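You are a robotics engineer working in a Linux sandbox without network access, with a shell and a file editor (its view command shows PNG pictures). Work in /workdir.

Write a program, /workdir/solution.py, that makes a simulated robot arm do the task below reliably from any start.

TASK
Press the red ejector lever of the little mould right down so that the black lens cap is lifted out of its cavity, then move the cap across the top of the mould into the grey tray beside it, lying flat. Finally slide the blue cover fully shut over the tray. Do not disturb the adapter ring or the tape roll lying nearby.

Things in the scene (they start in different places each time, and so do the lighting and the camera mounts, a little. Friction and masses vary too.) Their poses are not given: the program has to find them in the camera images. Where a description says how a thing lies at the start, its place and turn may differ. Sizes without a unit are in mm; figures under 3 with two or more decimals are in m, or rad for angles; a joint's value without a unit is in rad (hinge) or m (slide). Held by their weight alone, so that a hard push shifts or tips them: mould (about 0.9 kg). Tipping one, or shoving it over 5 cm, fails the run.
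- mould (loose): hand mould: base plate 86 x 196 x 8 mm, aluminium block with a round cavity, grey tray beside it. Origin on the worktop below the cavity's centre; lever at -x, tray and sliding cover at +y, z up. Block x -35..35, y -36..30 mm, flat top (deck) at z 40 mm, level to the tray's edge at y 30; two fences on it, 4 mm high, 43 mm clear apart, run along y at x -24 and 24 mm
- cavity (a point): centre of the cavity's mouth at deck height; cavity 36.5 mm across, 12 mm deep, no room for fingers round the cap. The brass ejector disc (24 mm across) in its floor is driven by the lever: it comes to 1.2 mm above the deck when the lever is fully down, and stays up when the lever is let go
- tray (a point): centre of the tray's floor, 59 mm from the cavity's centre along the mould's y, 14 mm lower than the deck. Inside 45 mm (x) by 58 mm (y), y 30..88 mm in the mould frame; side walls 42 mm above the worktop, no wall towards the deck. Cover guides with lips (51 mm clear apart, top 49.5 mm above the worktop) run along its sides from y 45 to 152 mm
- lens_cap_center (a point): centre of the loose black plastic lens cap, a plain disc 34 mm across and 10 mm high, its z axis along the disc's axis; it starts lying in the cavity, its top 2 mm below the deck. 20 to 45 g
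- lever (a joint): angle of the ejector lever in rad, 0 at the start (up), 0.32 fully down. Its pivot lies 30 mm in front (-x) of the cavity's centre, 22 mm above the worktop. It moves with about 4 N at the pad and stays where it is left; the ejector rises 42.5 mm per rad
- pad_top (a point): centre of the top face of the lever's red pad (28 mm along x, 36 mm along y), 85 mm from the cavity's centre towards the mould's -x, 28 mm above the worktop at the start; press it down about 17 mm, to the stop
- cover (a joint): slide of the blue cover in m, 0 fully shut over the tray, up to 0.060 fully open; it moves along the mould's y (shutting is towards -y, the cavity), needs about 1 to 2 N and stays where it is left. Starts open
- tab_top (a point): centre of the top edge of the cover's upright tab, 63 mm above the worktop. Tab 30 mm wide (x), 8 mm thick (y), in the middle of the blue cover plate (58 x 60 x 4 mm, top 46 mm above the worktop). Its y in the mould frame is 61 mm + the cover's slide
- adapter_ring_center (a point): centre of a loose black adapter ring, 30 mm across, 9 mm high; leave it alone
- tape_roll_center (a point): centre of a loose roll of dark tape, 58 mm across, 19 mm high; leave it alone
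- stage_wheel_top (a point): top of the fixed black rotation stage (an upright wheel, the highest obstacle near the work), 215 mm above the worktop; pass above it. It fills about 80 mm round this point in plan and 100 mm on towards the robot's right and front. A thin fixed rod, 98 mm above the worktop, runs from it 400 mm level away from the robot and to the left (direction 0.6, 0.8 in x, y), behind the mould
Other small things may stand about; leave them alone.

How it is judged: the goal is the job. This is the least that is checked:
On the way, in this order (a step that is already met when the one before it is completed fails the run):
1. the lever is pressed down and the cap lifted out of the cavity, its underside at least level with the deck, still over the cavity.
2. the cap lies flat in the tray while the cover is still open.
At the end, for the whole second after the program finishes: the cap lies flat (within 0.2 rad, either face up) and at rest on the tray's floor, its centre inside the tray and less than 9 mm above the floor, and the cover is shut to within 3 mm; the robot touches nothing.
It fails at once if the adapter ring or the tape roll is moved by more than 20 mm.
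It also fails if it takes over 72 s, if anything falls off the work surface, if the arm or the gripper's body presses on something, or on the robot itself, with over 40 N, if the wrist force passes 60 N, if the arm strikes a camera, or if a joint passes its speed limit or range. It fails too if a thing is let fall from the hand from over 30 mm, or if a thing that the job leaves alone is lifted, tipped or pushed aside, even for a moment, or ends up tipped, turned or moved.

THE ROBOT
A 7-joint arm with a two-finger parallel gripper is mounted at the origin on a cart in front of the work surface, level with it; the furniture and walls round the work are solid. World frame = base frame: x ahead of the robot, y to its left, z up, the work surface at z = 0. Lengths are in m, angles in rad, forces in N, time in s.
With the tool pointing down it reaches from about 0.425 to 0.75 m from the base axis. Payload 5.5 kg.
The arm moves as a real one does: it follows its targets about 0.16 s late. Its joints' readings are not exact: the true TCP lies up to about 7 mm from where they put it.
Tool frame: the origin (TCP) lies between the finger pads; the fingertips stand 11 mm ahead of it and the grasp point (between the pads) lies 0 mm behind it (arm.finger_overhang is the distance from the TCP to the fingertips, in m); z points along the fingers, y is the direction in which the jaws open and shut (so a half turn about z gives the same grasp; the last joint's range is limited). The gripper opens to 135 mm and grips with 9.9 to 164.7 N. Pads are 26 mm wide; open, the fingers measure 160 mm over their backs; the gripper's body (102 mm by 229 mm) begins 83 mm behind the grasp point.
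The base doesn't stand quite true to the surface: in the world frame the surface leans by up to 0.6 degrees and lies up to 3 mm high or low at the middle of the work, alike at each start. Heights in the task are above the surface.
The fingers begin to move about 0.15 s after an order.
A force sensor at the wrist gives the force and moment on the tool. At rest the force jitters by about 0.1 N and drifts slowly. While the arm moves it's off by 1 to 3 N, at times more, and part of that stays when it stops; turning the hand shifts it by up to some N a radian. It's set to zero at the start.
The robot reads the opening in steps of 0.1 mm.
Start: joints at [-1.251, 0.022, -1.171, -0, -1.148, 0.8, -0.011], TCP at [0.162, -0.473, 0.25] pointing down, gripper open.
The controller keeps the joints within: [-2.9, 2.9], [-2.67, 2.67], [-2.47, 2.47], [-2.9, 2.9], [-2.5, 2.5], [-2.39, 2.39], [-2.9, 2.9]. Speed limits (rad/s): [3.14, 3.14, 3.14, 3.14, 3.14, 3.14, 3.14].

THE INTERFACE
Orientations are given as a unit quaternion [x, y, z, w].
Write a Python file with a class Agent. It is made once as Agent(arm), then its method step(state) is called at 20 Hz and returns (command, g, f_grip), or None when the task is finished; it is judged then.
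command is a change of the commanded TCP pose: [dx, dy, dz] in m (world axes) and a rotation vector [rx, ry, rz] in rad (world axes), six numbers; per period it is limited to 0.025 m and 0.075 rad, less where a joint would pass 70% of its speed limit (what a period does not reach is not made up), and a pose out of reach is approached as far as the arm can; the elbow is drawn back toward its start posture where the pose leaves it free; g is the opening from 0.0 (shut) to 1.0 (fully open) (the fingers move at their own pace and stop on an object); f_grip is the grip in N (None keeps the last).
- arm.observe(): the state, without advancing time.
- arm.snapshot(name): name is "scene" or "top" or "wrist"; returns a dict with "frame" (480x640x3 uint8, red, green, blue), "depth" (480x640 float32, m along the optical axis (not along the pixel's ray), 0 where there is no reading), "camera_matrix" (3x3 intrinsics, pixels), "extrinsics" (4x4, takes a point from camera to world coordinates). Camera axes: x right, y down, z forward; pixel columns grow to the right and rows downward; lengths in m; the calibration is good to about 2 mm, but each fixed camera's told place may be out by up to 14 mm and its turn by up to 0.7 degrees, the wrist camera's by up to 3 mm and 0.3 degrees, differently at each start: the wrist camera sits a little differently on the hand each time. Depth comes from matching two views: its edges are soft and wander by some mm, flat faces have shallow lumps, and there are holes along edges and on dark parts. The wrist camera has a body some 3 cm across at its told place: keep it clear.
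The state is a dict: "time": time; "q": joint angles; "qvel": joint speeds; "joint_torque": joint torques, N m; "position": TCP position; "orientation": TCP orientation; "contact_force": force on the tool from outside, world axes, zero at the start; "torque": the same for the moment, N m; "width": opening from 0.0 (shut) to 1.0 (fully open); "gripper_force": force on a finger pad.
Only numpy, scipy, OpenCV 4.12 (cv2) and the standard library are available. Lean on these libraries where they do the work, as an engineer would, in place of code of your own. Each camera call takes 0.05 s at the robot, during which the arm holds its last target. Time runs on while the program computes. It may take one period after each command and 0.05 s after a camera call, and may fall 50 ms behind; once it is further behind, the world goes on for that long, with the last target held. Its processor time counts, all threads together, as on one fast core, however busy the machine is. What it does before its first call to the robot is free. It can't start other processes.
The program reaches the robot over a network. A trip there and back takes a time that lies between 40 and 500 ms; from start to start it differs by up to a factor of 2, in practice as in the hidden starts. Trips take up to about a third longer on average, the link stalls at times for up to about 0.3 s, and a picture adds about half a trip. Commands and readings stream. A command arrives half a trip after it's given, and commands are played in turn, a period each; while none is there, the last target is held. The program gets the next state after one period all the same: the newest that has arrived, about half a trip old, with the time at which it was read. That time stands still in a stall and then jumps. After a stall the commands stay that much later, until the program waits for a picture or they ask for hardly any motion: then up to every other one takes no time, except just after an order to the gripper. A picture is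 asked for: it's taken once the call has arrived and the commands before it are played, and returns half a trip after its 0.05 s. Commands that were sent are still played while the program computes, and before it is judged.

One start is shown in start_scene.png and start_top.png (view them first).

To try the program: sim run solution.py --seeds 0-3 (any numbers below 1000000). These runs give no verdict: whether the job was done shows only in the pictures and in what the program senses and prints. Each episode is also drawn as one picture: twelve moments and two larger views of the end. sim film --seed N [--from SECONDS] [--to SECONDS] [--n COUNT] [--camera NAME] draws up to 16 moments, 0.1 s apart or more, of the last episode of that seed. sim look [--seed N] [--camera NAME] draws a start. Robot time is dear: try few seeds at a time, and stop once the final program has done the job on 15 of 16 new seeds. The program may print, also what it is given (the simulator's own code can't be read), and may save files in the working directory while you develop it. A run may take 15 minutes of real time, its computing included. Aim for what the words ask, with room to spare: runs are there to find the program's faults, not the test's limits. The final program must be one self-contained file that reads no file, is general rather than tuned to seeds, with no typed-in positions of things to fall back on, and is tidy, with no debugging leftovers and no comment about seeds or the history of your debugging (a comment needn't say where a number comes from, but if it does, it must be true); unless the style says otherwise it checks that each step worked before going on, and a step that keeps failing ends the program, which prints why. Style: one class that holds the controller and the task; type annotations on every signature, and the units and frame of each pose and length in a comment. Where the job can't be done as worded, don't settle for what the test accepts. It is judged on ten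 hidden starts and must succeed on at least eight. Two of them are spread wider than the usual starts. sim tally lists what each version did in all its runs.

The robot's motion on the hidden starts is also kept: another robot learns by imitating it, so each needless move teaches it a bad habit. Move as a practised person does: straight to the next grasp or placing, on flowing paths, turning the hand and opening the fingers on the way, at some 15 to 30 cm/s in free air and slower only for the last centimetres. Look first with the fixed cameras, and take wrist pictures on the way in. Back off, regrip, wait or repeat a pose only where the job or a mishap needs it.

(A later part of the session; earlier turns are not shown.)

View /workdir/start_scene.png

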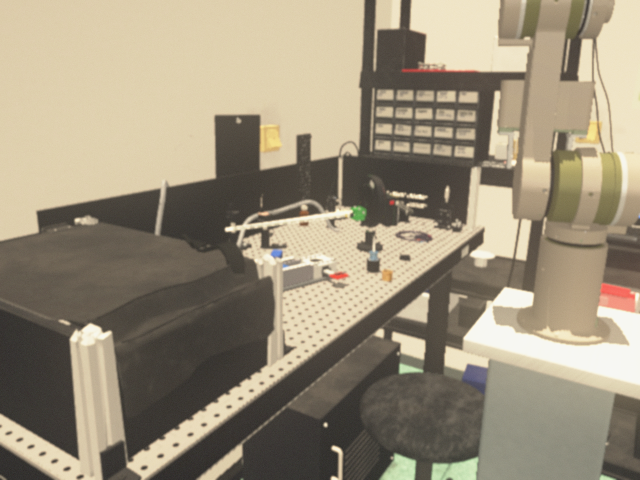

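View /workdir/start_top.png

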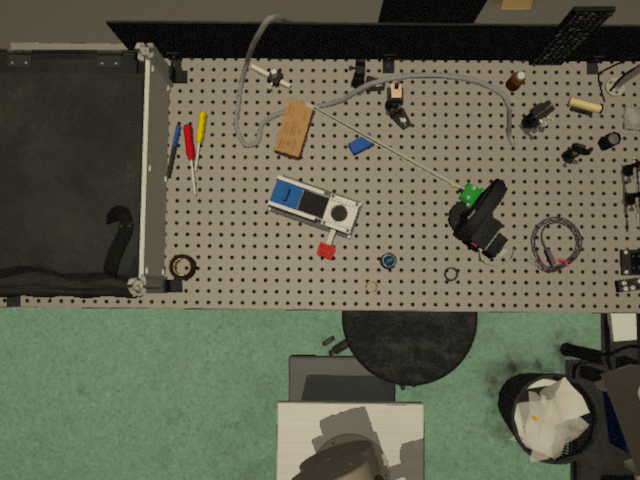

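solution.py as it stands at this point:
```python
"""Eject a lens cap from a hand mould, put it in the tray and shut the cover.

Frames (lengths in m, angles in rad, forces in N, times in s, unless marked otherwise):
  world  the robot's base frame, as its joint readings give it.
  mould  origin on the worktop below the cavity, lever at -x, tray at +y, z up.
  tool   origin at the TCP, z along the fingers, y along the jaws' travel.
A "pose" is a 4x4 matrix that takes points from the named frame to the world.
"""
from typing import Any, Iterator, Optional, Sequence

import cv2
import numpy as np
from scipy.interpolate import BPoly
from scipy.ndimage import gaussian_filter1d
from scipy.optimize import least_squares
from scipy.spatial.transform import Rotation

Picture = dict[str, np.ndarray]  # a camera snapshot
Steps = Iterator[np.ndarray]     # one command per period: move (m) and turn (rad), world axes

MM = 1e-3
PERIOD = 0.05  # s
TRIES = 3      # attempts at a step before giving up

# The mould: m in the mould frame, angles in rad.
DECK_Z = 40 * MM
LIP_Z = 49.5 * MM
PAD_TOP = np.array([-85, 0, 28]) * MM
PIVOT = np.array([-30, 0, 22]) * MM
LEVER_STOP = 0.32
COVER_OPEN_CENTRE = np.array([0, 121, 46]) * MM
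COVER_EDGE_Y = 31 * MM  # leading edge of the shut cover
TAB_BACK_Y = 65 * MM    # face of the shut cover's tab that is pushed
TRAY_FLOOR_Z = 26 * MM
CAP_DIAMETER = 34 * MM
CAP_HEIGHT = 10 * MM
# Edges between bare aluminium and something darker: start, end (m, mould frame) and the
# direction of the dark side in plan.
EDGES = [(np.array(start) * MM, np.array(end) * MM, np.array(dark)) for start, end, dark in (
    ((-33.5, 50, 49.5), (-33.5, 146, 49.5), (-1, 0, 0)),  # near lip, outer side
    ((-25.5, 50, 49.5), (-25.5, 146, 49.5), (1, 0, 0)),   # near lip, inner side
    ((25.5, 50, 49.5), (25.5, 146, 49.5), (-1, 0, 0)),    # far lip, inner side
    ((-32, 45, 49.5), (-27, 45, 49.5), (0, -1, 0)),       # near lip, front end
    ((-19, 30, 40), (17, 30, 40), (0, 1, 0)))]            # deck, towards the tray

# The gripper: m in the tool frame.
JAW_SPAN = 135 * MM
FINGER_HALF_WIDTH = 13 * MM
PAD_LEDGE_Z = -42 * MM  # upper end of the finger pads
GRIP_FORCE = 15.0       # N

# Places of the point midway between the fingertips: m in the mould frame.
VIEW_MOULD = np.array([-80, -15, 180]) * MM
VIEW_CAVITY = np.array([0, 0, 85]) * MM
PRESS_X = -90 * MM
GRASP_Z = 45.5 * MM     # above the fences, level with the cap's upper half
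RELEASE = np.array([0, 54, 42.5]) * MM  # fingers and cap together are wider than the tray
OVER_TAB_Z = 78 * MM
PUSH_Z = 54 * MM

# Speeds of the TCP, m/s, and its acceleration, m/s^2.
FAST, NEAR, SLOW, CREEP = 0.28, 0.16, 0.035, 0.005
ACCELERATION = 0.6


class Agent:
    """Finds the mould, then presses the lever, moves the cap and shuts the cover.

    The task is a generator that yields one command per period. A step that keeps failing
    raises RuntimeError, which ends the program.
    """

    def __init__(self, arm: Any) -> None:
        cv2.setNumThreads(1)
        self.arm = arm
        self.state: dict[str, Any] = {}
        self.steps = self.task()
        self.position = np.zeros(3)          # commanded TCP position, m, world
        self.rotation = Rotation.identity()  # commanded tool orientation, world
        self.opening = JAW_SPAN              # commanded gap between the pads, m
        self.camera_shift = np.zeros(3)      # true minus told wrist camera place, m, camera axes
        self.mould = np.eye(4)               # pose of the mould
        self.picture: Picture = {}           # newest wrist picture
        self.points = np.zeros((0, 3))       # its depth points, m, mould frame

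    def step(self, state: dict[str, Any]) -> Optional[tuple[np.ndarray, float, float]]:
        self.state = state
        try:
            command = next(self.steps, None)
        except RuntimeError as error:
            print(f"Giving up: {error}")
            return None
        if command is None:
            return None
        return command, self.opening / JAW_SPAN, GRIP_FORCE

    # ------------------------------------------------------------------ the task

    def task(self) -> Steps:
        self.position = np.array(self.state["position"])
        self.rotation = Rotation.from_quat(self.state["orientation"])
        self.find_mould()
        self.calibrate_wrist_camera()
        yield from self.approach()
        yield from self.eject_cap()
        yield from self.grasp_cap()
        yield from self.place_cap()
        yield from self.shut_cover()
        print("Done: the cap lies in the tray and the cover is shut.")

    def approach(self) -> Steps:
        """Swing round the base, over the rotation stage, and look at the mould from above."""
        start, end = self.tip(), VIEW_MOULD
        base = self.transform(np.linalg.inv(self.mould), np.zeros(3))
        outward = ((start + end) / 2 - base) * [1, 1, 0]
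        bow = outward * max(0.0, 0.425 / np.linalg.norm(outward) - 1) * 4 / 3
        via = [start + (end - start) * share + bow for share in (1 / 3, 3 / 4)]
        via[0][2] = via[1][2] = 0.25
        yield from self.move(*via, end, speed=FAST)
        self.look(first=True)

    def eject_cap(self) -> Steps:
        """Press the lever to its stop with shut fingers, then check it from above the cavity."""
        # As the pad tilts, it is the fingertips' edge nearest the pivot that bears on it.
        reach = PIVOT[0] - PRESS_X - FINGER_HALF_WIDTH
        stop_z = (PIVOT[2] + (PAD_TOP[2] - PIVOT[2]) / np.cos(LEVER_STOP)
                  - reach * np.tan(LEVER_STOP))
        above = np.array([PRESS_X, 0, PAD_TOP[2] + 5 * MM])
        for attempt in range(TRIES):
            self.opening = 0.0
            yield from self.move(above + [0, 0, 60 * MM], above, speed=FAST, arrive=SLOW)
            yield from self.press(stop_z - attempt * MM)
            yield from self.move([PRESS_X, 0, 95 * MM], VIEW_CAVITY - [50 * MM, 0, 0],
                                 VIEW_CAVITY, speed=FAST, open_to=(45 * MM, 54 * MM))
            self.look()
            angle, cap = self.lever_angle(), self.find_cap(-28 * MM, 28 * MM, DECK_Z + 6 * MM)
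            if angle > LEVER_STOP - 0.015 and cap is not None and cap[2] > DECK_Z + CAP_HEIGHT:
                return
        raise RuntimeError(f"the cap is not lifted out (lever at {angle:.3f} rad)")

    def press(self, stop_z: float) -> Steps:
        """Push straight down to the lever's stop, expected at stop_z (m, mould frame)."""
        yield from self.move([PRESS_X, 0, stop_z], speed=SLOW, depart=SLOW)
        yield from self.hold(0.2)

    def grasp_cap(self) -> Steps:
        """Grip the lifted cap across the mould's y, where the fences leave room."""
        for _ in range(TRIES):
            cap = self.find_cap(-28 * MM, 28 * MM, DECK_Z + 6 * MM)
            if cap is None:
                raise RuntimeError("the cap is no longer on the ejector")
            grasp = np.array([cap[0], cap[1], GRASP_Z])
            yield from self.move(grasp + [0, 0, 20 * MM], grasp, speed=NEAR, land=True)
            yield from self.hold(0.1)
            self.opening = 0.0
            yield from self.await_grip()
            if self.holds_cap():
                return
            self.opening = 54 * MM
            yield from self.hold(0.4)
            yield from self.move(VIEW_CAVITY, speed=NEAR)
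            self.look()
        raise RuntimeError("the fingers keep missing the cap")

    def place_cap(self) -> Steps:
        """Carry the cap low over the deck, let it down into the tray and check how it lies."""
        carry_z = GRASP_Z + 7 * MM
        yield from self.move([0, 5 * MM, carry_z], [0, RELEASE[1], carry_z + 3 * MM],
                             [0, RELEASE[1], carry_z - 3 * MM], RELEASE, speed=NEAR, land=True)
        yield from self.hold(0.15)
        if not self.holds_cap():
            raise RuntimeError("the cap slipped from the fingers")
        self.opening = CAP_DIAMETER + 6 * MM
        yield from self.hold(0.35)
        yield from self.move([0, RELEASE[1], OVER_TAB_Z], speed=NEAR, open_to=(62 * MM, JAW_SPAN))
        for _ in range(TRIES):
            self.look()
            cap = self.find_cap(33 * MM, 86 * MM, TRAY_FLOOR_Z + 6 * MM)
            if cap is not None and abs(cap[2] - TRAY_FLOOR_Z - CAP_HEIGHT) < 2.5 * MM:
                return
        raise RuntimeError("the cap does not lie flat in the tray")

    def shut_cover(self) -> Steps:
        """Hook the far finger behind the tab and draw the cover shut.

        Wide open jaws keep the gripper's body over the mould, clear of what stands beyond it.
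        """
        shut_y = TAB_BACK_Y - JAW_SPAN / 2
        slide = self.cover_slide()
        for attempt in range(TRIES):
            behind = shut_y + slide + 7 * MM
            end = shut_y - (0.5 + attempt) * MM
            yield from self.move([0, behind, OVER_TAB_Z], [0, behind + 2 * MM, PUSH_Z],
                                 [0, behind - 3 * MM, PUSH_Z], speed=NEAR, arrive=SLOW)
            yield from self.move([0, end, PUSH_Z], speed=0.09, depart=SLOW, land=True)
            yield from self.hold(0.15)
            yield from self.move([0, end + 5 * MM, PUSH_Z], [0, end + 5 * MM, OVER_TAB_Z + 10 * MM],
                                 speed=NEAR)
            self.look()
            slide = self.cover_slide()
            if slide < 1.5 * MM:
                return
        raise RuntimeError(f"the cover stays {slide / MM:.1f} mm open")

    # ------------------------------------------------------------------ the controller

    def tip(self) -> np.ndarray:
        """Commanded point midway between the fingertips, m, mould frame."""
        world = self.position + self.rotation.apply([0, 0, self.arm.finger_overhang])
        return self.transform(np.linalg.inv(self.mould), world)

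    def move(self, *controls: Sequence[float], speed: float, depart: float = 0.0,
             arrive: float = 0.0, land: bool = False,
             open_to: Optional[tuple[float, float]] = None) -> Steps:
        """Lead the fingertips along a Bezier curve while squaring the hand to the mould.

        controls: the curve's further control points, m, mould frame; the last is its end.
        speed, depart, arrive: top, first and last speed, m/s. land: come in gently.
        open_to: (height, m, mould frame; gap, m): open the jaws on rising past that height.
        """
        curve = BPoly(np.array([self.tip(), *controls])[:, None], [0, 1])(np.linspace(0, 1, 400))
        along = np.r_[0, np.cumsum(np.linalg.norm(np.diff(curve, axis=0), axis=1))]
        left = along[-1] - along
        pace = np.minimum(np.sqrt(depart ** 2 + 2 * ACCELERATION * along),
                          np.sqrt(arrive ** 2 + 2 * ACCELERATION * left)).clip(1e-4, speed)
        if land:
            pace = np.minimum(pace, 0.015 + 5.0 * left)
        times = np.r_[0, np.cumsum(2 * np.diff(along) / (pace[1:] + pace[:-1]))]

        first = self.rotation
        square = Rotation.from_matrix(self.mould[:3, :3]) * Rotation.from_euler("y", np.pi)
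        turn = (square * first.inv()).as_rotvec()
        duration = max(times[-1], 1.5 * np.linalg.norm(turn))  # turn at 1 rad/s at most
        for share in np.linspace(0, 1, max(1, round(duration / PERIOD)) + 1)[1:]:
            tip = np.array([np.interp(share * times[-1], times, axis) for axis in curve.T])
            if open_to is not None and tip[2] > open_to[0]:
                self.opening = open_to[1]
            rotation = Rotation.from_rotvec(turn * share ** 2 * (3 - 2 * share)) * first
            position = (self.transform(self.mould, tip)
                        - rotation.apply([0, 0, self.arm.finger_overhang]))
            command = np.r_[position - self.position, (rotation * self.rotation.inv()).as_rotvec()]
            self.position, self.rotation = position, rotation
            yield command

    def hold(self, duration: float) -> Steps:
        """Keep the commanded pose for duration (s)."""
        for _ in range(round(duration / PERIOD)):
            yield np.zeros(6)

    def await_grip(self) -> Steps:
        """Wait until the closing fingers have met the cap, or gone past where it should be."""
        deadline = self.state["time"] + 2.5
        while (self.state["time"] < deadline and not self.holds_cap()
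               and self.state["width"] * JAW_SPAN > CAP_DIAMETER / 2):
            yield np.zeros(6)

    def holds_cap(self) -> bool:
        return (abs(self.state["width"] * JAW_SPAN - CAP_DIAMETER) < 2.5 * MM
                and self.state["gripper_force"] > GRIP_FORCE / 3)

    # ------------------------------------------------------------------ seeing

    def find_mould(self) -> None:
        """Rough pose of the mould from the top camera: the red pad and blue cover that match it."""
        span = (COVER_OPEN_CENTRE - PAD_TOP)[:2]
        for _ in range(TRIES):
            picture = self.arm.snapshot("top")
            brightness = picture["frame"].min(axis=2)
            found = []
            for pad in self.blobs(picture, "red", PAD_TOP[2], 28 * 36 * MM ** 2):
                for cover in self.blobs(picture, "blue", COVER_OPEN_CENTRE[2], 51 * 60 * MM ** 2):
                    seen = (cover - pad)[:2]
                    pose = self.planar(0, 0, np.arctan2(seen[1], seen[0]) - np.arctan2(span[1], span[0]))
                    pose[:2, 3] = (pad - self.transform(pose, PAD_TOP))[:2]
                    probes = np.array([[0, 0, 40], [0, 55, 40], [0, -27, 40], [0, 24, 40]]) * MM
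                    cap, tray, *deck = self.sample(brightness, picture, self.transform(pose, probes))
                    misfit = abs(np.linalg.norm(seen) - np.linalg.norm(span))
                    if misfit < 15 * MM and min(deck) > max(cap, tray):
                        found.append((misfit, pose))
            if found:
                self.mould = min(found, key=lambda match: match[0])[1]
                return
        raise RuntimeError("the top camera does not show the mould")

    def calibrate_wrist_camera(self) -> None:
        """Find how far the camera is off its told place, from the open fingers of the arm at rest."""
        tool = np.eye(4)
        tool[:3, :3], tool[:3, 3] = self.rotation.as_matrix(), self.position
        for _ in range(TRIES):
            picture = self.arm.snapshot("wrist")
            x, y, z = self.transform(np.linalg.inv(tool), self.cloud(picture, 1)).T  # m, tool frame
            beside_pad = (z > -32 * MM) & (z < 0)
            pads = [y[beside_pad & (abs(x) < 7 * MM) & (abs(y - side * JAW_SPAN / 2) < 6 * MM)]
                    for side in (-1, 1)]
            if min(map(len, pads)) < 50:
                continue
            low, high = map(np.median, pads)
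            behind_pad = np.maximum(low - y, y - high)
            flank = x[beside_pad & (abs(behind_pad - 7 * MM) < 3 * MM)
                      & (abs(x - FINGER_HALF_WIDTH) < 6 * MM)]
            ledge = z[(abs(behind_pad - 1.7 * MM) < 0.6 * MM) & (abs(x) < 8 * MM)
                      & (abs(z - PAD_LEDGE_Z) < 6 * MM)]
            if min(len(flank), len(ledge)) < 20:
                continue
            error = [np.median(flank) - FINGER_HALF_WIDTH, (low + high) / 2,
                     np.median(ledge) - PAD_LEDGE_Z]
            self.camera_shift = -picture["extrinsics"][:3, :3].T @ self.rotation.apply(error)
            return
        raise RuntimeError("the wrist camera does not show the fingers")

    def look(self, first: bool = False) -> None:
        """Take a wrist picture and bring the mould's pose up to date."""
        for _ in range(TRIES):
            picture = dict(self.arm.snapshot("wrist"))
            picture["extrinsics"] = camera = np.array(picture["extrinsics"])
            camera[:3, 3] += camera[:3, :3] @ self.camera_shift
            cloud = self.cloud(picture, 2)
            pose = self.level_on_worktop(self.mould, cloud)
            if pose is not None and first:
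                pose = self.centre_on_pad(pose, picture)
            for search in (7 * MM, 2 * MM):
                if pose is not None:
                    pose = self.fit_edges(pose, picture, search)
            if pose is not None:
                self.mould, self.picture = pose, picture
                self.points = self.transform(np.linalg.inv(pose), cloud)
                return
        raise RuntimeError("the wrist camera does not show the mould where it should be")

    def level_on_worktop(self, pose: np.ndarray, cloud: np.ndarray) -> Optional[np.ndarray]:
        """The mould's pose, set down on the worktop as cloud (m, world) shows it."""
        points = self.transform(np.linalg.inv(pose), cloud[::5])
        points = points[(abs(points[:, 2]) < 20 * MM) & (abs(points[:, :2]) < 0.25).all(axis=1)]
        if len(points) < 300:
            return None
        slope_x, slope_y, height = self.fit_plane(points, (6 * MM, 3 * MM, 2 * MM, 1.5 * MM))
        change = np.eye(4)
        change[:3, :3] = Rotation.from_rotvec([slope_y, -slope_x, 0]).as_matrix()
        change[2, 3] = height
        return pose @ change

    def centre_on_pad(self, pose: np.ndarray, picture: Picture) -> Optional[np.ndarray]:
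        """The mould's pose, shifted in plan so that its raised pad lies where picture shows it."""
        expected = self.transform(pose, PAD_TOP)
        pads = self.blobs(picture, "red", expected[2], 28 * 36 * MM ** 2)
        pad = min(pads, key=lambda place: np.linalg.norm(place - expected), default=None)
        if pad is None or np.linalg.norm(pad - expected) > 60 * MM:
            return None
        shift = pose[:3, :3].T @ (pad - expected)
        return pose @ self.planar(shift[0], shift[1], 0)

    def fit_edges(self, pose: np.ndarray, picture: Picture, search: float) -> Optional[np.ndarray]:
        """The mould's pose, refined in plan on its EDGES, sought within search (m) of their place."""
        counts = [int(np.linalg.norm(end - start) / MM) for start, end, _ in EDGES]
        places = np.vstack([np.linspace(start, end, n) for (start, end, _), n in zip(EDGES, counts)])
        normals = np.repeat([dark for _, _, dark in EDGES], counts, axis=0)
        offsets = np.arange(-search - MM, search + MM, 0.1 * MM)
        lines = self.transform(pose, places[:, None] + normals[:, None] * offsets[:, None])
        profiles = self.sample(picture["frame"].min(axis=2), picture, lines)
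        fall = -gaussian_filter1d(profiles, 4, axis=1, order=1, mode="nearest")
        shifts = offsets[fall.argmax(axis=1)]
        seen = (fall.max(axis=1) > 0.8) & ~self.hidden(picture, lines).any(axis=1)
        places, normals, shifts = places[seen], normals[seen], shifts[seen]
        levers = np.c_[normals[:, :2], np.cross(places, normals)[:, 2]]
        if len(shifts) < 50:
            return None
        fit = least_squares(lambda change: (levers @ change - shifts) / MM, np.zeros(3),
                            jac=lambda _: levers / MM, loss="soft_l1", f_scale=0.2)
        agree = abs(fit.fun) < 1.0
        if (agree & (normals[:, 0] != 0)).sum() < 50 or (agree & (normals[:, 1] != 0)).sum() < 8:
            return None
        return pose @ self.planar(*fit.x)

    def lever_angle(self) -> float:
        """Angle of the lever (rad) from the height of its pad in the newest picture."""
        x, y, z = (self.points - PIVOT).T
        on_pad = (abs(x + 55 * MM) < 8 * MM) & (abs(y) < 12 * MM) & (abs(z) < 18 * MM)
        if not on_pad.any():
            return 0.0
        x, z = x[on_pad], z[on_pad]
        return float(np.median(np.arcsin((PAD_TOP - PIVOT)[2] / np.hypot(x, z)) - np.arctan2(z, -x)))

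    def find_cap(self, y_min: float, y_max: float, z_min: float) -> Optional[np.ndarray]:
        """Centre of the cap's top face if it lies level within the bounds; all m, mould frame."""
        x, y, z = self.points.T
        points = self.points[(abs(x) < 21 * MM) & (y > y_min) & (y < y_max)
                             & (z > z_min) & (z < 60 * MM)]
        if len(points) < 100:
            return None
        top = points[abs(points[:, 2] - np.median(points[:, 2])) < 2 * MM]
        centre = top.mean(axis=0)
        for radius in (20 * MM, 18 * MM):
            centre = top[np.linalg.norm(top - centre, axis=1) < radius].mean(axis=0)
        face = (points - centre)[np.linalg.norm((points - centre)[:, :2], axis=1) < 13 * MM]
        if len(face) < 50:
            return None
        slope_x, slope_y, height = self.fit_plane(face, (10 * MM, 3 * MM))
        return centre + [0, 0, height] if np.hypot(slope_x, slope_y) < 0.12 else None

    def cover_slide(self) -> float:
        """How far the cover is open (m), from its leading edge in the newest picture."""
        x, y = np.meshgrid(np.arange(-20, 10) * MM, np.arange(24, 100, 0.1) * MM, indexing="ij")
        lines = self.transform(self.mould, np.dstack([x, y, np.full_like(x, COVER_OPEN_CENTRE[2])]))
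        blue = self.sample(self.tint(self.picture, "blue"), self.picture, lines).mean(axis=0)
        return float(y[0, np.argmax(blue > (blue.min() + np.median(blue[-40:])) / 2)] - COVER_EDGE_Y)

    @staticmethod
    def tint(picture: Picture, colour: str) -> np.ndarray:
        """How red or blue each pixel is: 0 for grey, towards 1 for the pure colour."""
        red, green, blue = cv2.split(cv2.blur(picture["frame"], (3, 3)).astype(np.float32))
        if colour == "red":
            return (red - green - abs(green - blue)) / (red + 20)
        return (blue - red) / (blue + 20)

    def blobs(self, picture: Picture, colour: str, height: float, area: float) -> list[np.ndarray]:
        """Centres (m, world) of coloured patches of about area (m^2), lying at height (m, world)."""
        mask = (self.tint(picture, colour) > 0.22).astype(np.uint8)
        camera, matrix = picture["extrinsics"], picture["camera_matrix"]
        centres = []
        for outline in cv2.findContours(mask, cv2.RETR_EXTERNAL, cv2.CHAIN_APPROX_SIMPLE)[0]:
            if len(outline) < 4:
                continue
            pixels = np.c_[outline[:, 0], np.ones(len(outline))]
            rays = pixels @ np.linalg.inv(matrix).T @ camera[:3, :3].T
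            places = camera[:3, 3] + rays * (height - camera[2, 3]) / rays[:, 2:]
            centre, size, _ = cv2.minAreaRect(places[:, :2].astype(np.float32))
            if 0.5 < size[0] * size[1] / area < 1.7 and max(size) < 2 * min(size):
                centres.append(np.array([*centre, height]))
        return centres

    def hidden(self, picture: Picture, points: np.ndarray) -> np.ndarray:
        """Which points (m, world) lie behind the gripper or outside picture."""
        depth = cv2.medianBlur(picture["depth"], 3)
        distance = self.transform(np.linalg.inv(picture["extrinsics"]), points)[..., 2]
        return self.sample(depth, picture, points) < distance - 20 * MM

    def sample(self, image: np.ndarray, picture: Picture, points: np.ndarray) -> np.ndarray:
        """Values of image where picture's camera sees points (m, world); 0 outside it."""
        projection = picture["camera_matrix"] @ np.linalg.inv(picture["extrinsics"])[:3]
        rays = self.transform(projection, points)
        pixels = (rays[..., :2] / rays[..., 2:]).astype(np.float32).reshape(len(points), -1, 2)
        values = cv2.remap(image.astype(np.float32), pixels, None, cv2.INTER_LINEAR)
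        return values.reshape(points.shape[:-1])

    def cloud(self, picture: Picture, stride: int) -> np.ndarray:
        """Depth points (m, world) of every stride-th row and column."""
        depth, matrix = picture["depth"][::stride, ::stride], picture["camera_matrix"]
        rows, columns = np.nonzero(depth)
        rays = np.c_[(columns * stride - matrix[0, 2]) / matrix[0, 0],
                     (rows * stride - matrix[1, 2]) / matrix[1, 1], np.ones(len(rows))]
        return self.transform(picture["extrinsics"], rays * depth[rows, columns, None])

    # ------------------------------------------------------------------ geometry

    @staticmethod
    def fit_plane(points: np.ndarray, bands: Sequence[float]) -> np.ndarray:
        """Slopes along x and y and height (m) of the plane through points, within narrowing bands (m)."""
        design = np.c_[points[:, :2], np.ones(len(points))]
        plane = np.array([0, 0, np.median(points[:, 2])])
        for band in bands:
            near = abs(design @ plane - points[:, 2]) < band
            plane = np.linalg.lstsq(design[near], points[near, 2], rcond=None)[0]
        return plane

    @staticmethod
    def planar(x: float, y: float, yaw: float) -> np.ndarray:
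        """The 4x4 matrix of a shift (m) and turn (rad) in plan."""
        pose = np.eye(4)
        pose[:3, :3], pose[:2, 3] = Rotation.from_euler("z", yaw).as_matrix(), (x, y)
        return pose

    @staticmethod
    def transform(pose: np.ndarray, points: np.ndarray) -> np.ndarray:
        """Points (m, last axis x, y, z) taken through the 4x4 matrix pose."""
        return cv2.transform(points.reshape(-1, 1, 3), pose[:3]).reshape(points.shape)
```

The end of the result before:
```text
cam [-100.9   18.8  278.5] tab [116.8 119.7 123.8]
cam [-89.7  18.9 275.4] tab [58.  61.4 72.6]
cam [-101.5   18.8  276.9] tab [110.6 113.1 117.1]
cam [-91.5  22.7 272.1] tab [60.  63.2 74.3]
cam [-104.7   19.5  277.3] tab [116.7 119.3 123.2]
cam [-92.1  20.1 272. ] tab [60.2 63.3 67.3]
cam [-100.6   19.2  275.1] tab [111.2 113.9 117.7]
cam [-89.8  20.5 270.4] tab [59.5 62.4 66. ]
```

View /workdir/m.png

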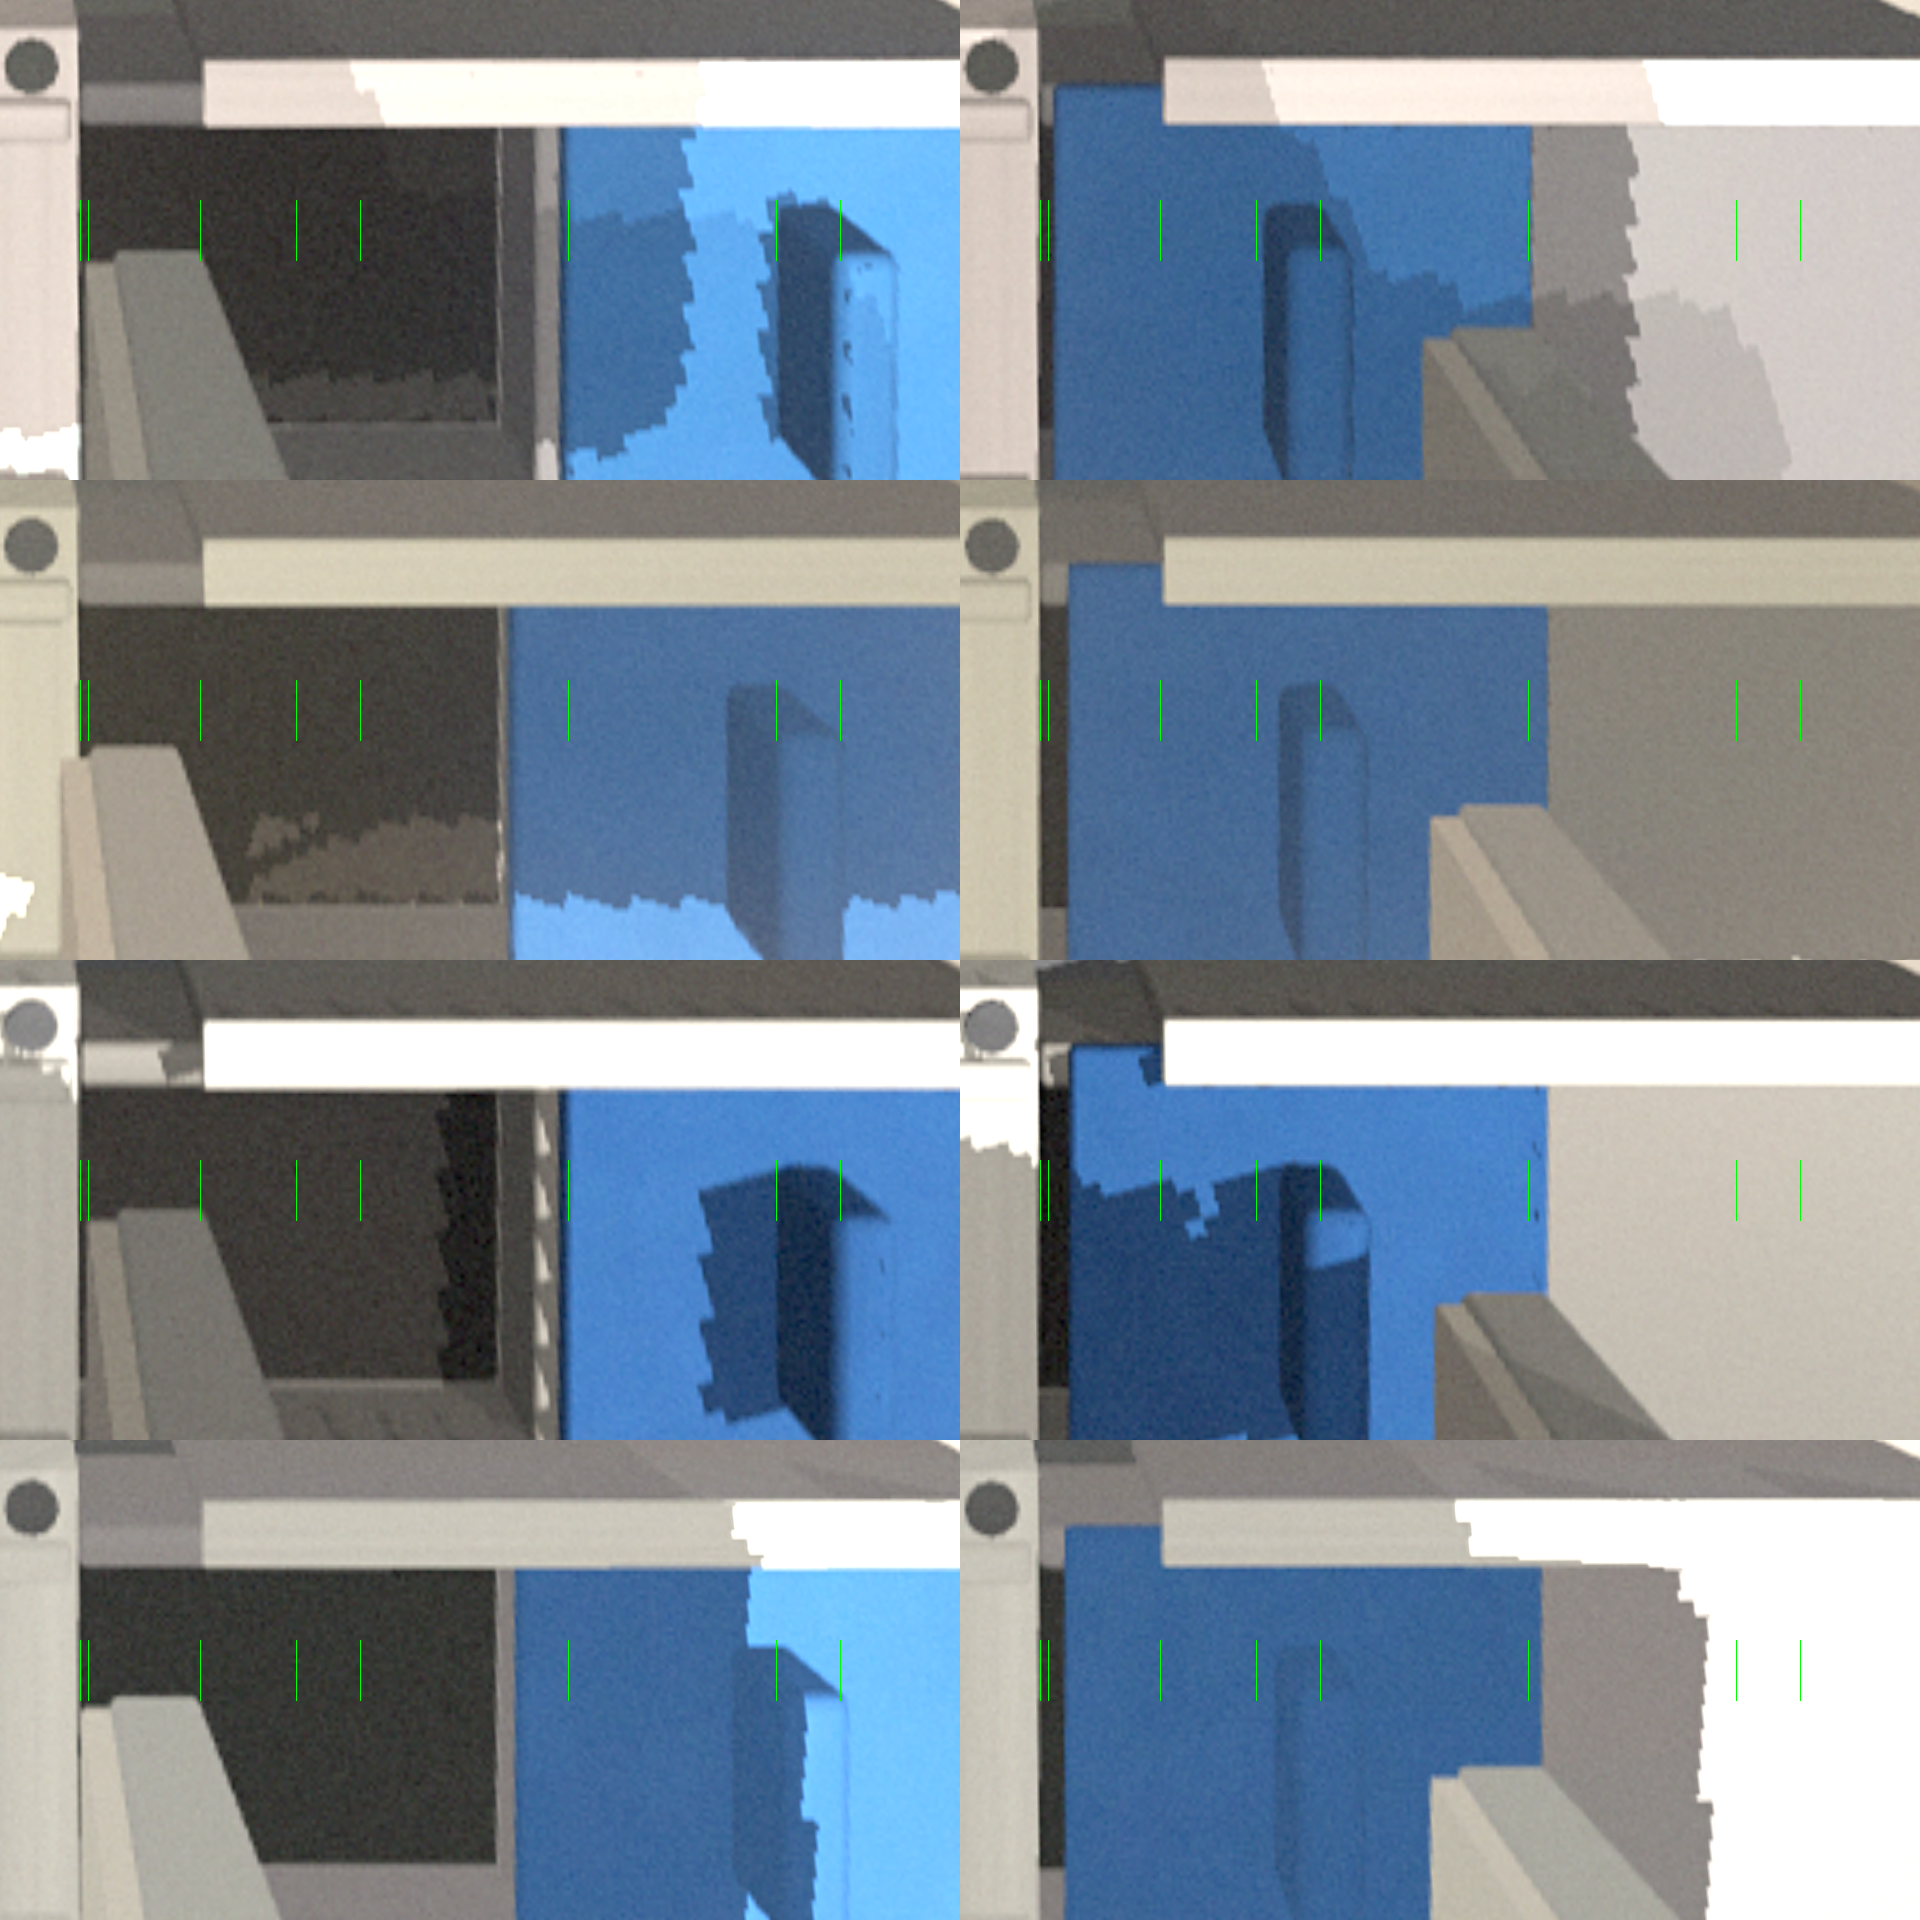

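```bash
cd /workdir; cat > v6.py <<'E'
import pickle,glob,sys,numpy as np,cv2
from solution import *
from scipy.spatial import cKDTree
np.set_printoptions(precision=2,suppress=True,linewidth=250)
for f in sorted(glob.glob('data/r_*'))[-int(sys.argv[1]):]:
    log,pics,shift=pickle.load(open(f,'rb'))
    a=Agent(None);p=pics[1];st=log[0]['st']
    tool=np.eye(4);tool[:3,:3]=Rotation.from_quat(st['orientation']).as_matrix();tool[:3,3]=st['position']
    x,y,z=a.transform(np.linalg.inv(tool),a.cloud(p,1)).T*1e3
    b=(z>-32)&(z<0);lo,hi=[np.median(y[b&(abs(x)<7)&(abs(y-s*67.5)<6)]) for s in (-1,1)]
    bp=np.maximum(lo-y,y-hi)
    L=(abs(bp-1.7)<.6)&(abs(x)<8)&(abs(z+42)<6);F=b&(abs(bp-7)<3)&(abs(x-13)<6)
    B=(z<-103)&(x>25)
    print(f,'gap %.2f'%(hi-lo),'ledge',np.array([np.median(z[L&(y*s>0)]) for s in (-1,1)]),'flank',np.array([np.median(x[F&(y*s>0)]) for s in (-1,1)]),'body',np.median(x[B]).round(2))
    for p in pics[2:]:
        p=dict(p);T=p['extrinsics']=p['extrinsics'].copy();T[:3,3]+=T[:3,:3]@shift
        M=log[min(p['i'],len(log)-1)]['mould']
        gx,gy=np.mgrid[-200:60:.5,-150:200:.5]*MM
        X=a.transform(M,np.dstack([gx,gy,gx*0]))
        im=a.sample(p['frame'].max(2),p,X);d=a.hidden(p,X)
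        m=(im<.6*cv2.medianBlur(im.astype(np.uint8),31))&~d
        n,lab,s,c=cv2.connectedComponentsWithStats(m.astype(np.uint8))
        c=c[(s[:,4]>90)&(s[:,4]<220)&(abs(s[:,2]-s[:,3])<3)]*.5
        D=np.linalg.norm(c[:,None]-c[None],axis=2);D=D[(D>98)&(D<102.3)]
        P=a.transform(np.linalg.inv(M),a.cloud(p,1))*1e3
        g=lambda x0,x1,y0,y1:np.median(P[(P[:,0]>x0)&(P[:,0]<x1)&(P[:,1]>y0)&(P[:,1]<y1)&(P[:,2]>5)&(P[:,2]<65),2])
        print('   pitch %.3f'%(np.median(D)/4),len(D),'deck %.2f pad %.2f lip %.2f'%(g(-18,10,-32,-22),g(-92,-78,-12,12),g(-31,-28,55,90)),'camz %.1f'%(a.transform(np.linalg.inv(M),T[:3,3])[2]*1e3), 'z0 %.2f'%(M[2,3]*1e3))
E
python3 v6.py 4
```

```text
data/r_1799217294669.pkl gap 135.15 ledge [-42.96 -40.36] flank [13.56 14.32] body 35.23
   pitch 25.008 110 deck 39.92 pad 28.27 lip 49.30 camz 384.6 z0 -6.64
   pitch 25.001 42 deck 39.96 pad 10.16 lip 49.38 camz 278.5 z0 -7.09
   pitch 25.007 18 deck 39.97 pad 11.69 lip 49.38 camz 262.0 z0 -7.03
   pitch 25.019 22 deck 39.96 pad 11.86 lip 49.43 camz 275.4 z0 -7.15
data/r_1799217476966.pkl gap 135.71 ledge [-43.56 -42.92] flank [11.96 12.29] body 33.35
   pitch 25.090 162 deck 40.20 pad 28.30 lip 49.71 camz 383.6 z0 -7.28
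   pitch 25.085 48 deck 40.06 pad 10.32 lip 49.52 camz 276.9 z0 -7.28
   pitch 25.091 14 deck 40.03 pad 10.57 lip 49.57 camz 261.1 z0 -7.05
   pitch 25.086 30 deck 40.09 pad 10.63 lip 49.62 camz 272.1 z0 -7.31
data/r_1799217479104.pkl gap 135.10 ledge [-42.95 -42.77] flank [11.33 11.23] body 32.43
   pitch 24.981 142 deck 39.89 pad 28.07 lip 49.51 camz 385.0 z0 -5.94
   pitch 24.977 46 deck 39.92 pad 10.22 lip 49.52 camz 277.3 z0 -6.32
   pitch 25.025 12 deck 39.88 pad 11.84 lip 49.42 camz 260.7 z0 -6.44
   pitch 25.035 26 deck 40.01 pad 12.03 lip 49.41 camz 272.0 z0 -6.39
data/r_1799217480582.pkl gap 134.86 ledge [-45.22 -44.21] flank [13.78 13.98] body 35.04
   pitch 24.952 104 deck 39.88 pad 28.04 lip 49.30 camz 382.7 z0 -5.42
   pitch 24.951 54 deck 39.87 pad 10.07 lip 49.33 camz 275.1 z0 -5.88
   pitch 24.966 16 deck 39.86 pad 10.99 lip 49.29 camz 257.7 z0 -5.76
   pitch 24.946 42 deck 39.80 pad 10.86 lip 49.23 camz 270.4 z0 -5.90
```

```bash
cd /workdir; python3 - <<'E'
s=open('solution.py').read()
def rep(a,b):
    global s
    assert s.count(a)==1,a
    s=s.replace(a,b)
def between(a,b,new):
    global s
    i=s.index(a);j=s.index(b,i);s=s[:i]+new+s[j:]
rep("DECK_Z = 40 * MM\nLIP_Z = 49.5 * MM\n","DECK_Z = 40 * MM\nDECK_EDGE_Y = 30 * MM   # where the deck ends and the tray begins\n")
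between("# The gripper: m","class Agent",'''# The gripper: m in the tool frame.
JAW_SPAN = 135 * MM
FINGER_HALF_WIDTH = 13 * MM
FINGER_THICKNESS = 12.5 * MM
PAD_LEDGE_Z = -43.6 * MM  # upper end of the finger pads
GRIP_FORCE = 10.0         # N
FORCE_LIMIT = 45.0        # N at the wrist; no step of the task comes near it
START_SAG = 0.5 * MM      # the arm starts this far below its commanded pose (world z)

# Places of the point midway between the fingertips: m in the mould frame.
TRANSIT_Z = 250 * MM      # above the rotation stage
VIEW_MOULD = np.array([-80, -15, 180]) * MM
VIEW_CAVITY = np.array([0, 0, 80]) * MM
PRESS_X = -90 * MM
GRASP_Z = 45.5 * MM       # above the fences, round the cap's upper half
OVER_DECK_Z = 42.5 * MM
OVER_COVER_Z = 48 * MM
OVER_TAB_Z = 78 * MM
PUSH_Z = 55 * MM

# Speeds of the fingertips, m/s, and their acceleration, m/s^2.
FAST, NEAR, PUSH, TOUCH = 0.28, 0.16, 0.09, 0.02
ACCELERATION = 0.6


''')
rep('''        try:
            command = next(self.steps, None)
''','''        try:
            if np.linalg.norm(state["contact_force"]) > FORCE_LIMIT:
                raise RuntimeError("the hand has run into something")
            command = next(self.steps, None)
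''')
between("    def task(self)","    # ------------------------------------------------------------------ the controller",'''    def task(self) -> Steps:
        self.position = self.state["position"] + np.array([0, 0, START_SAG])
        self.rotation = Rotation.from_quat(self.state["orientation"])
        self.find_mould()
        self.calibrate_wrist_camera()
        yield from self.approach()
        yield from self.eject_cap()
        yield from self.grasp_cap()
        yield from self.place_cap()
        yield from self.shut_cover()
        print("Done: the cap lies in the tray and the cover is shut.")

    def approach(self) -> Steps:
        """Swing round the base, over the rotation stage, and look at the mould from above."""
        start, end = self.tip(), VIEW_MOULD
        base = self.transform(np.linalg.inv(self.mould), np.zeros(3))
        outward = ((start + end) / 2 - base) * [1, 1, 0]
        bow = outward * max(0.0, MIN_REACH / np.linalg.norm(outward) - 1) * 4 / 3
        via = [start + (end - start) * share + bow for share in (1 / 3, 3 / 4)]
        via[0][2] = via[1][2] = TRANSIT_Z
        yield from self.move(*via, end, speed=FAST)
        self.look(first=True)

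    def eject_cap(self) -> Steps:
        """Press the lever to its stop with shut fingers, then check it from above the cavity."""
        # Past the stop a push of some 10 N tips the mould, so the stroke ends by its length.
        bottom = self.press_height(LEVER_STOP) - 0.5 * MM
        angle = 0.0
        for attempt in range(TRIES):
            self.opening = 0.0
            above = np.array([PRESS_X, 0, self.press_height(angle) + 4.5 * MM])
            yield from self.move(above + [0, 0, 60 * MM], above, speed=FAST, arrive=TOUCH)
            if attempt == 0:
                yield from self.feel_pad(bottom + 3 * MM)
            yield from self.move([PRESS_X, 0, bottom], speed=TOUCH, depart=TOUCH)
            yield from self.hold(0.2)
            yield from self.move([PRESS_X, 0, VIEW_CAVITY[2]], VIEW_CAVITY - [50 * MM, 0, 0],
                                 VIEW_CAVITY, speed=FAST, open_to=(40 * MM, 54 * MM))
            self.look()
            angle, cap = self.lever_angle(), self.cap_on_ejector()
            if angle > LEVER_STOP - 0.015 and cap is not None:
                return
            bottom -= max(self.press_height(angle) - self.press_height(LEVER_STOP), 0.5 * MM).clip(max=2 * MM)
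        raise RuntimeError(f"the cap is not lifted out (lever at {angle:.3f} rad)")

    def feel_pad(self, height: float) -> Steps:
        """Press down to height (m, mould frame); correct all heights by where the pad was met."""
        trace = []  # fingertip height (m, mould frame) and upward force (N)
        for command in chain(self.move([PRESS_X, 0, height], speed=TOUCH, depart=TOUCH, arrive=TOUCH),
                             self.wait(lambda: trace[-1][0] < PAD_TOP[2] - 6 * MM)):
            trace.append((self.measured_tip()[2], self.state["contact_force"][2]))
            yield command
        z, force = np.array(trace).T
        pressing = z < PAD_TOP[2] - 3.5 * MM
        load = np.median(force[pressing]) if pressing.any() else 0.0
        free = np.flatnonzero((force < load / 2) & ~pressing)
        if load < 2.0 or len(free) == 0 or not pressing[-1]:
            return  # no clear touch: the camera's heights stand
        before, after = z[free[-1]:][:2] - PAD_TOP[2]
        slack = max(0.0, (before - after) / 2 - 0.6 * MM)  # readings missed in a stall
        rise = np.clip(0.0, (before + after) / 2 - slack, (before + after) / 2 + slack)
        shift = self.mould[:3, 2] * np.clip(rise, -3.5 * MM, 3.5 * MM)  # m, world
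        self.mould[:3, 3] += shift
        self.camera_shift += self.picture["extrinsics"][:3, :3].T @ shift

    def grasp_cap(self) -> Steps:
        """Grip the lifted cap along the mould's y, where the fences leave room."""
        for _ in range(TRIES):
            cap = self.cap_on_ejector()
            if cap is None:
                raise RuntimeError("the cap is no longer on the ejector")
            grasp = np.array([cap[0], cap[1], GRASP_Z])
            yield from self.move(grasp + [0, 0, 20 * MM], grasp, speed=NEAR, land=True)
            yield from self.hold(0.05)
            self.opening = 0.0
            yield from self.wait(lambda: self.holds_cap() or self.gap() < CAP_DIAMETER / 2)
            if self.holds_cap():
                return
            self.opening = 54 * MM
            yield from self.wait(lambda: self.gap() > 50 * MM)
            yield from self.move(VIEW_CAVITY, speed=NEAR)
            self.look()
        raise RuntimeError("the fingers keep missing the cap")

    def place_cap(self) -> Steps:
        """Carry the cap low over the deck, let it into the tray and check how it lies.

        Cap and fingers together are wider than the tray, so the cap is let go with the fingertips
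        just above the deck, or just above the cover where that reaches under the far finger.
        """
        release_gap = CAP_DIAMETER + 5 * MM
        room = COVER_EDGE_Y + self.cover_slide() - release_gap / 2 - FINGER_THICKNESS
        low = room > 53.5 * MM
        release = np.array([0, min(room - MM, 55 * MM), OVER_DECK_Z] if low
                           else [0, 55 * MM, OVER_COVER_Z])
        arch = np.array([0, 0, 14 * MM])
        yield from self.move(self.tip() + arch, release + arch, release, speed=NEAR, land=True)
        yield from self.hold(0.1)
        if not self.holds_cap():
            raise RuntimeError("the cap slipped from the fingers")
        for self.opening in np.linspace(CAP_DIAMETER - 1.5 * MM, release_gap, 7):
            yield from self.hold(PERIOD)
        yield from self.hold(0.05)
        yield from self.move([0, release[1], OVER_TAB_Z], speed=NEAR, open_to=(63 * MM, JAW_SPAN))
        for _ in range(TRIES):
            self.look()
            cap = self.find_cap(DECK_EDGE_Y + 3 * MM, 82 * MM, TRAY_FLOOR_Z + 6 * MM)
            if cap is not None and abs(cap[2] - TRAY_FLOOR_Z - CAP_HEIGHT) < 2.5 * MM:
                return
        raise RuntimeError("the cap does not lie flat in the tray")

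    def shut_cover(self) -> Steps:
        """Hook the far finger behind the tab and draw the cover shut.

        Wide open jaws keep the gripper's body over the mould, clear of what stands beyond it.
        """
        shut_y = TAB_BACK_Y - JAW_SPAN / 2
        slide = self.cover_slide()
        yield from self.wait(lambda: self.gap() > JAW_SPAN - 25 * MM)
        for attempt in range(TRIES):
            tab_y, end_y = shut_y + slide, shut_y - (0.7 + attempt) * MM
            yield from self.move([0, tab_y + 8 * MM, OVER_TAB_Z], [0, tab_y + 9 * MM, PUSH_Z],
                                 [0, tab_y + 3 * MM, PUSH_Z], speed=NEAR, arrive=2 * TOUCH)
            yield from self.move([0, end_y, PUSH_Z], speed=PUSH, depart=2 * TOUCH, land=True)
            yield from self.hold(0.15)
            yield from self.move([0, end_y + 4 * MM, PUSH_Z], [0, end_y + 4 * MM, OVER_TAB_Z + 5 * MM],
                                 speed=NEAR)
            self.look()
            slide = self.cover_slide()
            if slide < 1.2 * MM:
                return
        raise RuntimeError(f"the cover stays {slide / MM:.1f} mm open")

    @staticmethod
    def press_height(angle: float) -> float:
        """Fingertip height (m, mould frame) that holds the lever at angle (rad).

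        As the pad tilts, it is the fingertips' edge nearest the pivot that bears on it.
        """
        reach = PIVOT[0] - PRESS_X - FINGER_HALF_WIDTH
        return PIVOT[2] + (PAD_TOP[2] - PIVOT[2]) / np.cos(angle) - reach * np.tan(angle)

''')
rep('''            bottom -= max(self.press_height(angle) - self.press_height(LEVER_STOP), 0.5 * MM).clip(max=2 * MM)
''','''            bottom -= np.clip(self.press_height(angle) - self.press_height(LEVER_STOP), MM / 2, 2 * MM)
''')
rep("START_SAG =","MIN_REACH = 0.425         # from the base axis, with the tool pointing down\nSTART_SAG =")
rep("# The gripper: m in the tool frame.","# The robot: m, in the tool frame where not marked otherwise.")
rep("from typing import Any, Iterator","from itertools import chain\nfrom typing import Any, Callable, Iterator")
rep('''    def move(self, *controls''','''    def measured_tip(self) -> np.ndarray:
        """The same point as the newest state gives it, m, mould frame."""
        overhang = Rotation.from_quat(self.state["orientation"]).apply([0, 0, self.arm.finger_overhang])
        return self.transform(np.linalg.inv(self.mould), self.state["position"] + overhang)

    def gap(self) -> float:
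        """Measured gap between the pads, m."""
        return self.state["width"] * JAW_SPAN

    def move(self, *controls''')
between("    def await_grip","    # ------------------------------------------------------------------ seeing",'''    def wait(self, condition: Callable[[], bool]) -> Steps:
        """Keep the commanded pose until the readings meet condition, for 2.5 s at most."""
        deadline = self.state["time"] + 2.5
        while not condition() and self.state["time"] < deadline:
            yield np.zeros(6)

    def holds_cap(self) -> bool:
        return (abs(self.gap() - CAP_DIAMETER) < 2.5 * MM
                and self.state["gripper_force"] > GRIP_FORCE / 2)

''')
rep("tool[:3, :3], tool[:3, 3] = self.rotation.as_matrix(), self.position",'tool[:3, :3], tool[:3, 3] = self.rotation.as_matrix(), self.state["position"]')
rep('''            for search in (7 * MM, 2 * MM):
                if pose is not None:
''','''            # From the tray's side the block's flank looks like the deck: keep the place in plan.
            edge_shows = first or self.transform(np.linalg.inv(self.mould), camera[:3, 3])[1] < DECK_EDGE_Y
            for search in (7 * MM, 2 * MM):
                if pose is not None and edge_shows:
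''')
rep('''    def find_cap(self''','''    def cap_on_ejector(self) -> Optional[np.ndarray]:
        """Centre of the cap's top face (m, mould frame) if it is lifted clear of the cavity."""
        cap = self.find_cap(-28 * MM, 28 * MM, DECK_Z + 6 * MM)
        return cap if cap is not None and cap[2] > DECK_Z + CAP_HEIGHT else None

    def find_cap(self''')
between("    def cover_slide","    @staticmethod\n    def tint",'''    def cover_slide(self) -> float:
        """How far the cover is open (m), from its leading edge in the newest picture."""
        x, y = np.meshgrid(np.arange(-22, -10, 0.5) * MM, np.arange(24, 100, 0.1) * MM, indexing="ij")
        lines = self.transform(self.mould, np.dstack([x, y, np.full_like(x, COVER_OPEN_CENTRE[2])]))
        red, blue = (self.sample(self.picture["frame"][..., channel], self.picture, lines).mean(axis=0)
                     for channel in (0, 2))
        on_cover = np.flatnonzero(blue - red > TINT * (blue + 20))
        if len(on_cover) < 40:
            raise RuntimeError("the wrist camera does not show the cover")
        inside = on_cover[20]
        outside = max(0, inside - 40)
        excess = (blue - red)[outside:inside + 1]
        edge = outside + np.argmax(excess > (excess[0] + excess[-1]) / 2)
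        return float(y[0, edge] - COVER_EDGE_Y)

''')
rep("> 0.22).astype","> TINT).astype")
rep("TRIES = 3      # attempts at a step before giving up\n","TRIES = 3      # attempts at a step before giving up\nTINT = 0.22    # least tint of the red pad and the blue cover (see Agent.tint)\n")
open('solution.py','w').write(s)
t=open('devtail.py').read().replace("'press',","'feel_pad',")
t+='''
_fp=Agent.feel_pad
def _f(s,h):
    z=s.mould[2,3];yield from _fp(s,h);print('touch rise %.2f'%((s.mould[2,3]-z)*1e3))
Agent.feel_pad=_f
'''
open('devtail.py','w').write(t)
E
cat > summ.py <<'E'
import pickle,glob,sys,numpy as np
from scipy.spatial.transform import Rotation as R
np.set_printoptions(precision=1,suppress=True,linewidth=250)
for f in sorted(glob.glob('data/r_*'))[-int(sys.argv[1]):]:
    log,pics,_=pickle.load(open(f,'rb'))
    tip=np.array([(l['st']['position']+R.from_quat(l['st']['orientation']).apply([0,0,.011])-l['mould'][:3,3])@l['mould'][:3,:3] for l in log])*1e3
    F=np.array([l['st']['contact_force']@l['mould'][:3,:3] for l in log]);ph=np.array([l['phase'] for l in log]);w=np.array([l['st']['width']*135 for l in log])
    k=(tip[:,2]<27)&(tip[:,0]<-60)
    g=np.array([l['st']['gripper_force'] for l in log]);h=(g>5)&(abs(w-34)<3);last=np.flatnonzero(h)[-1];first=np.flatnonzero(h)[0]
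    c=(ph=='shut_cover')&(w>130)
    print(f[7:],'press zmin %.2f Fmax %.1f med %.1f'%(tip[k,2].min(),F[k,2].max(),np.median(F[k,2])),'| grasp',tip[first],'F',abs(F[h]).max(0),'| rel',tip[last],'zmin %.1f'%tip[last-3:last+8,2].min(),'F',abs(F[last:last+8]).max(0),'| cover F',abs(F[c]).max(0),'ymin %.1f zmin %.1f'%(tip[c,1].min(),tip[c,2].min()))
E
cat solution.py devtail.py > dev.py; sim run dev.py --seeds 1-4; python3 summ.py 4
```

```text
seed 1: ran (15.32 s, 0.05 s of it while the program computed)
  peaks (forces smoothed over 0.04 s; joint_speed as a share of its limit): {'wrist_N': 6.14, 'joint_speed': 0.23}
  printed:
    top [596.19 115.66   0.  ]
    shift [ 0.88  2.14 -0.3 ]
    t=3.7 [607.82  98.82  -5.69] [ 0.    0.03 17.67] lever -0.006 slide 53.0 cap None None
    touch rise 0.89
    t=7.4 [606.65  99.3   -4.83] [ 0.01  0.03 17.73] lever 0.317 slide 52.5 cap [-1.4  -0.05 51.98] None
    t=11.0 [606.65  99.3   -4.61] [-0.01  0.02 17.73] lever 0.313 slide 53.1 cap None [-2.05 53.   36.51]
    t=13.4 [606.62  98.89  -4.85] [ 0.01  0.02 17.8 ] lever 0.313 slide -0.1 cap None [-5.67 48.4  46.19]
    Done: the cap lies in the tray and the cover is shut.
    data/r_1799217751538.pkl
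seed 2: ran (5.31 s, 0.15 s of it while the program computed)
  peaks (forces smoothed over 0.04 s; joint_speed as a share of its limit): {'wrist_N': 1.3, 'joint_speed': 0.21}
  printed:
    top [532.56 111.56   0.  ]
    shift [ 1.74 -0.42 -0.83]
    Giving up: the wrist camera does not show the cover
    data/r_1799217729489.pkl
seed 3: ran (5.52 s, 0.05 s of it while the program computed)
  peaks (forces smoothed over 0.04 s; joint_speed as a share of its limit): {'wrist_N': 1.28, 'joint_speed': 0.21}
  printed:
    top [508.92 103.66   0.  ]
    shift [-0.83 -0.01  1.3 ]
    Giving up: the wrist camera does not show the cover
    data/r_1799217729726.pkl
seed 4: ran (5.41 s)
  peaks (forces smoothed over 0.04 s; joint_speed as a share of its limit): {'wrist_N': 1.13, 'joint_speed': 0.21}
  printed:
    top [477.56  95.65   0.  ]
    shift [-0.91  0.26 -1.89]
    Giving up: the wrist camera does not show the cover
    data/r_1799217728777.pkl
seed 1 drawn, picture: /workdir/pics/film_11_1.png
seed 2 drawn, picture: /workdir/pics/film_11_2.png
seed 3 drawn, picture: /workdir/pics/film_11_3.png
seed 4 drawn, picture: /workdir/pics/film_11_4.png
4 run
Traceback (most recent call last):
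  File "/workdir/summ.py", line 9, in <module>
    g=np.array([l['st']['gripper_force'] for l in log]);h=(g>5)&(abs(w-34)<3);last=np.flatnonzero(h)[-1];first=np.flatnonzero(h)[0]
                                                                                   ~~~~~~~~~~~~~~~~~^^^^
IndexError: index -1 is out of bounds for axis 0 with size 0
```

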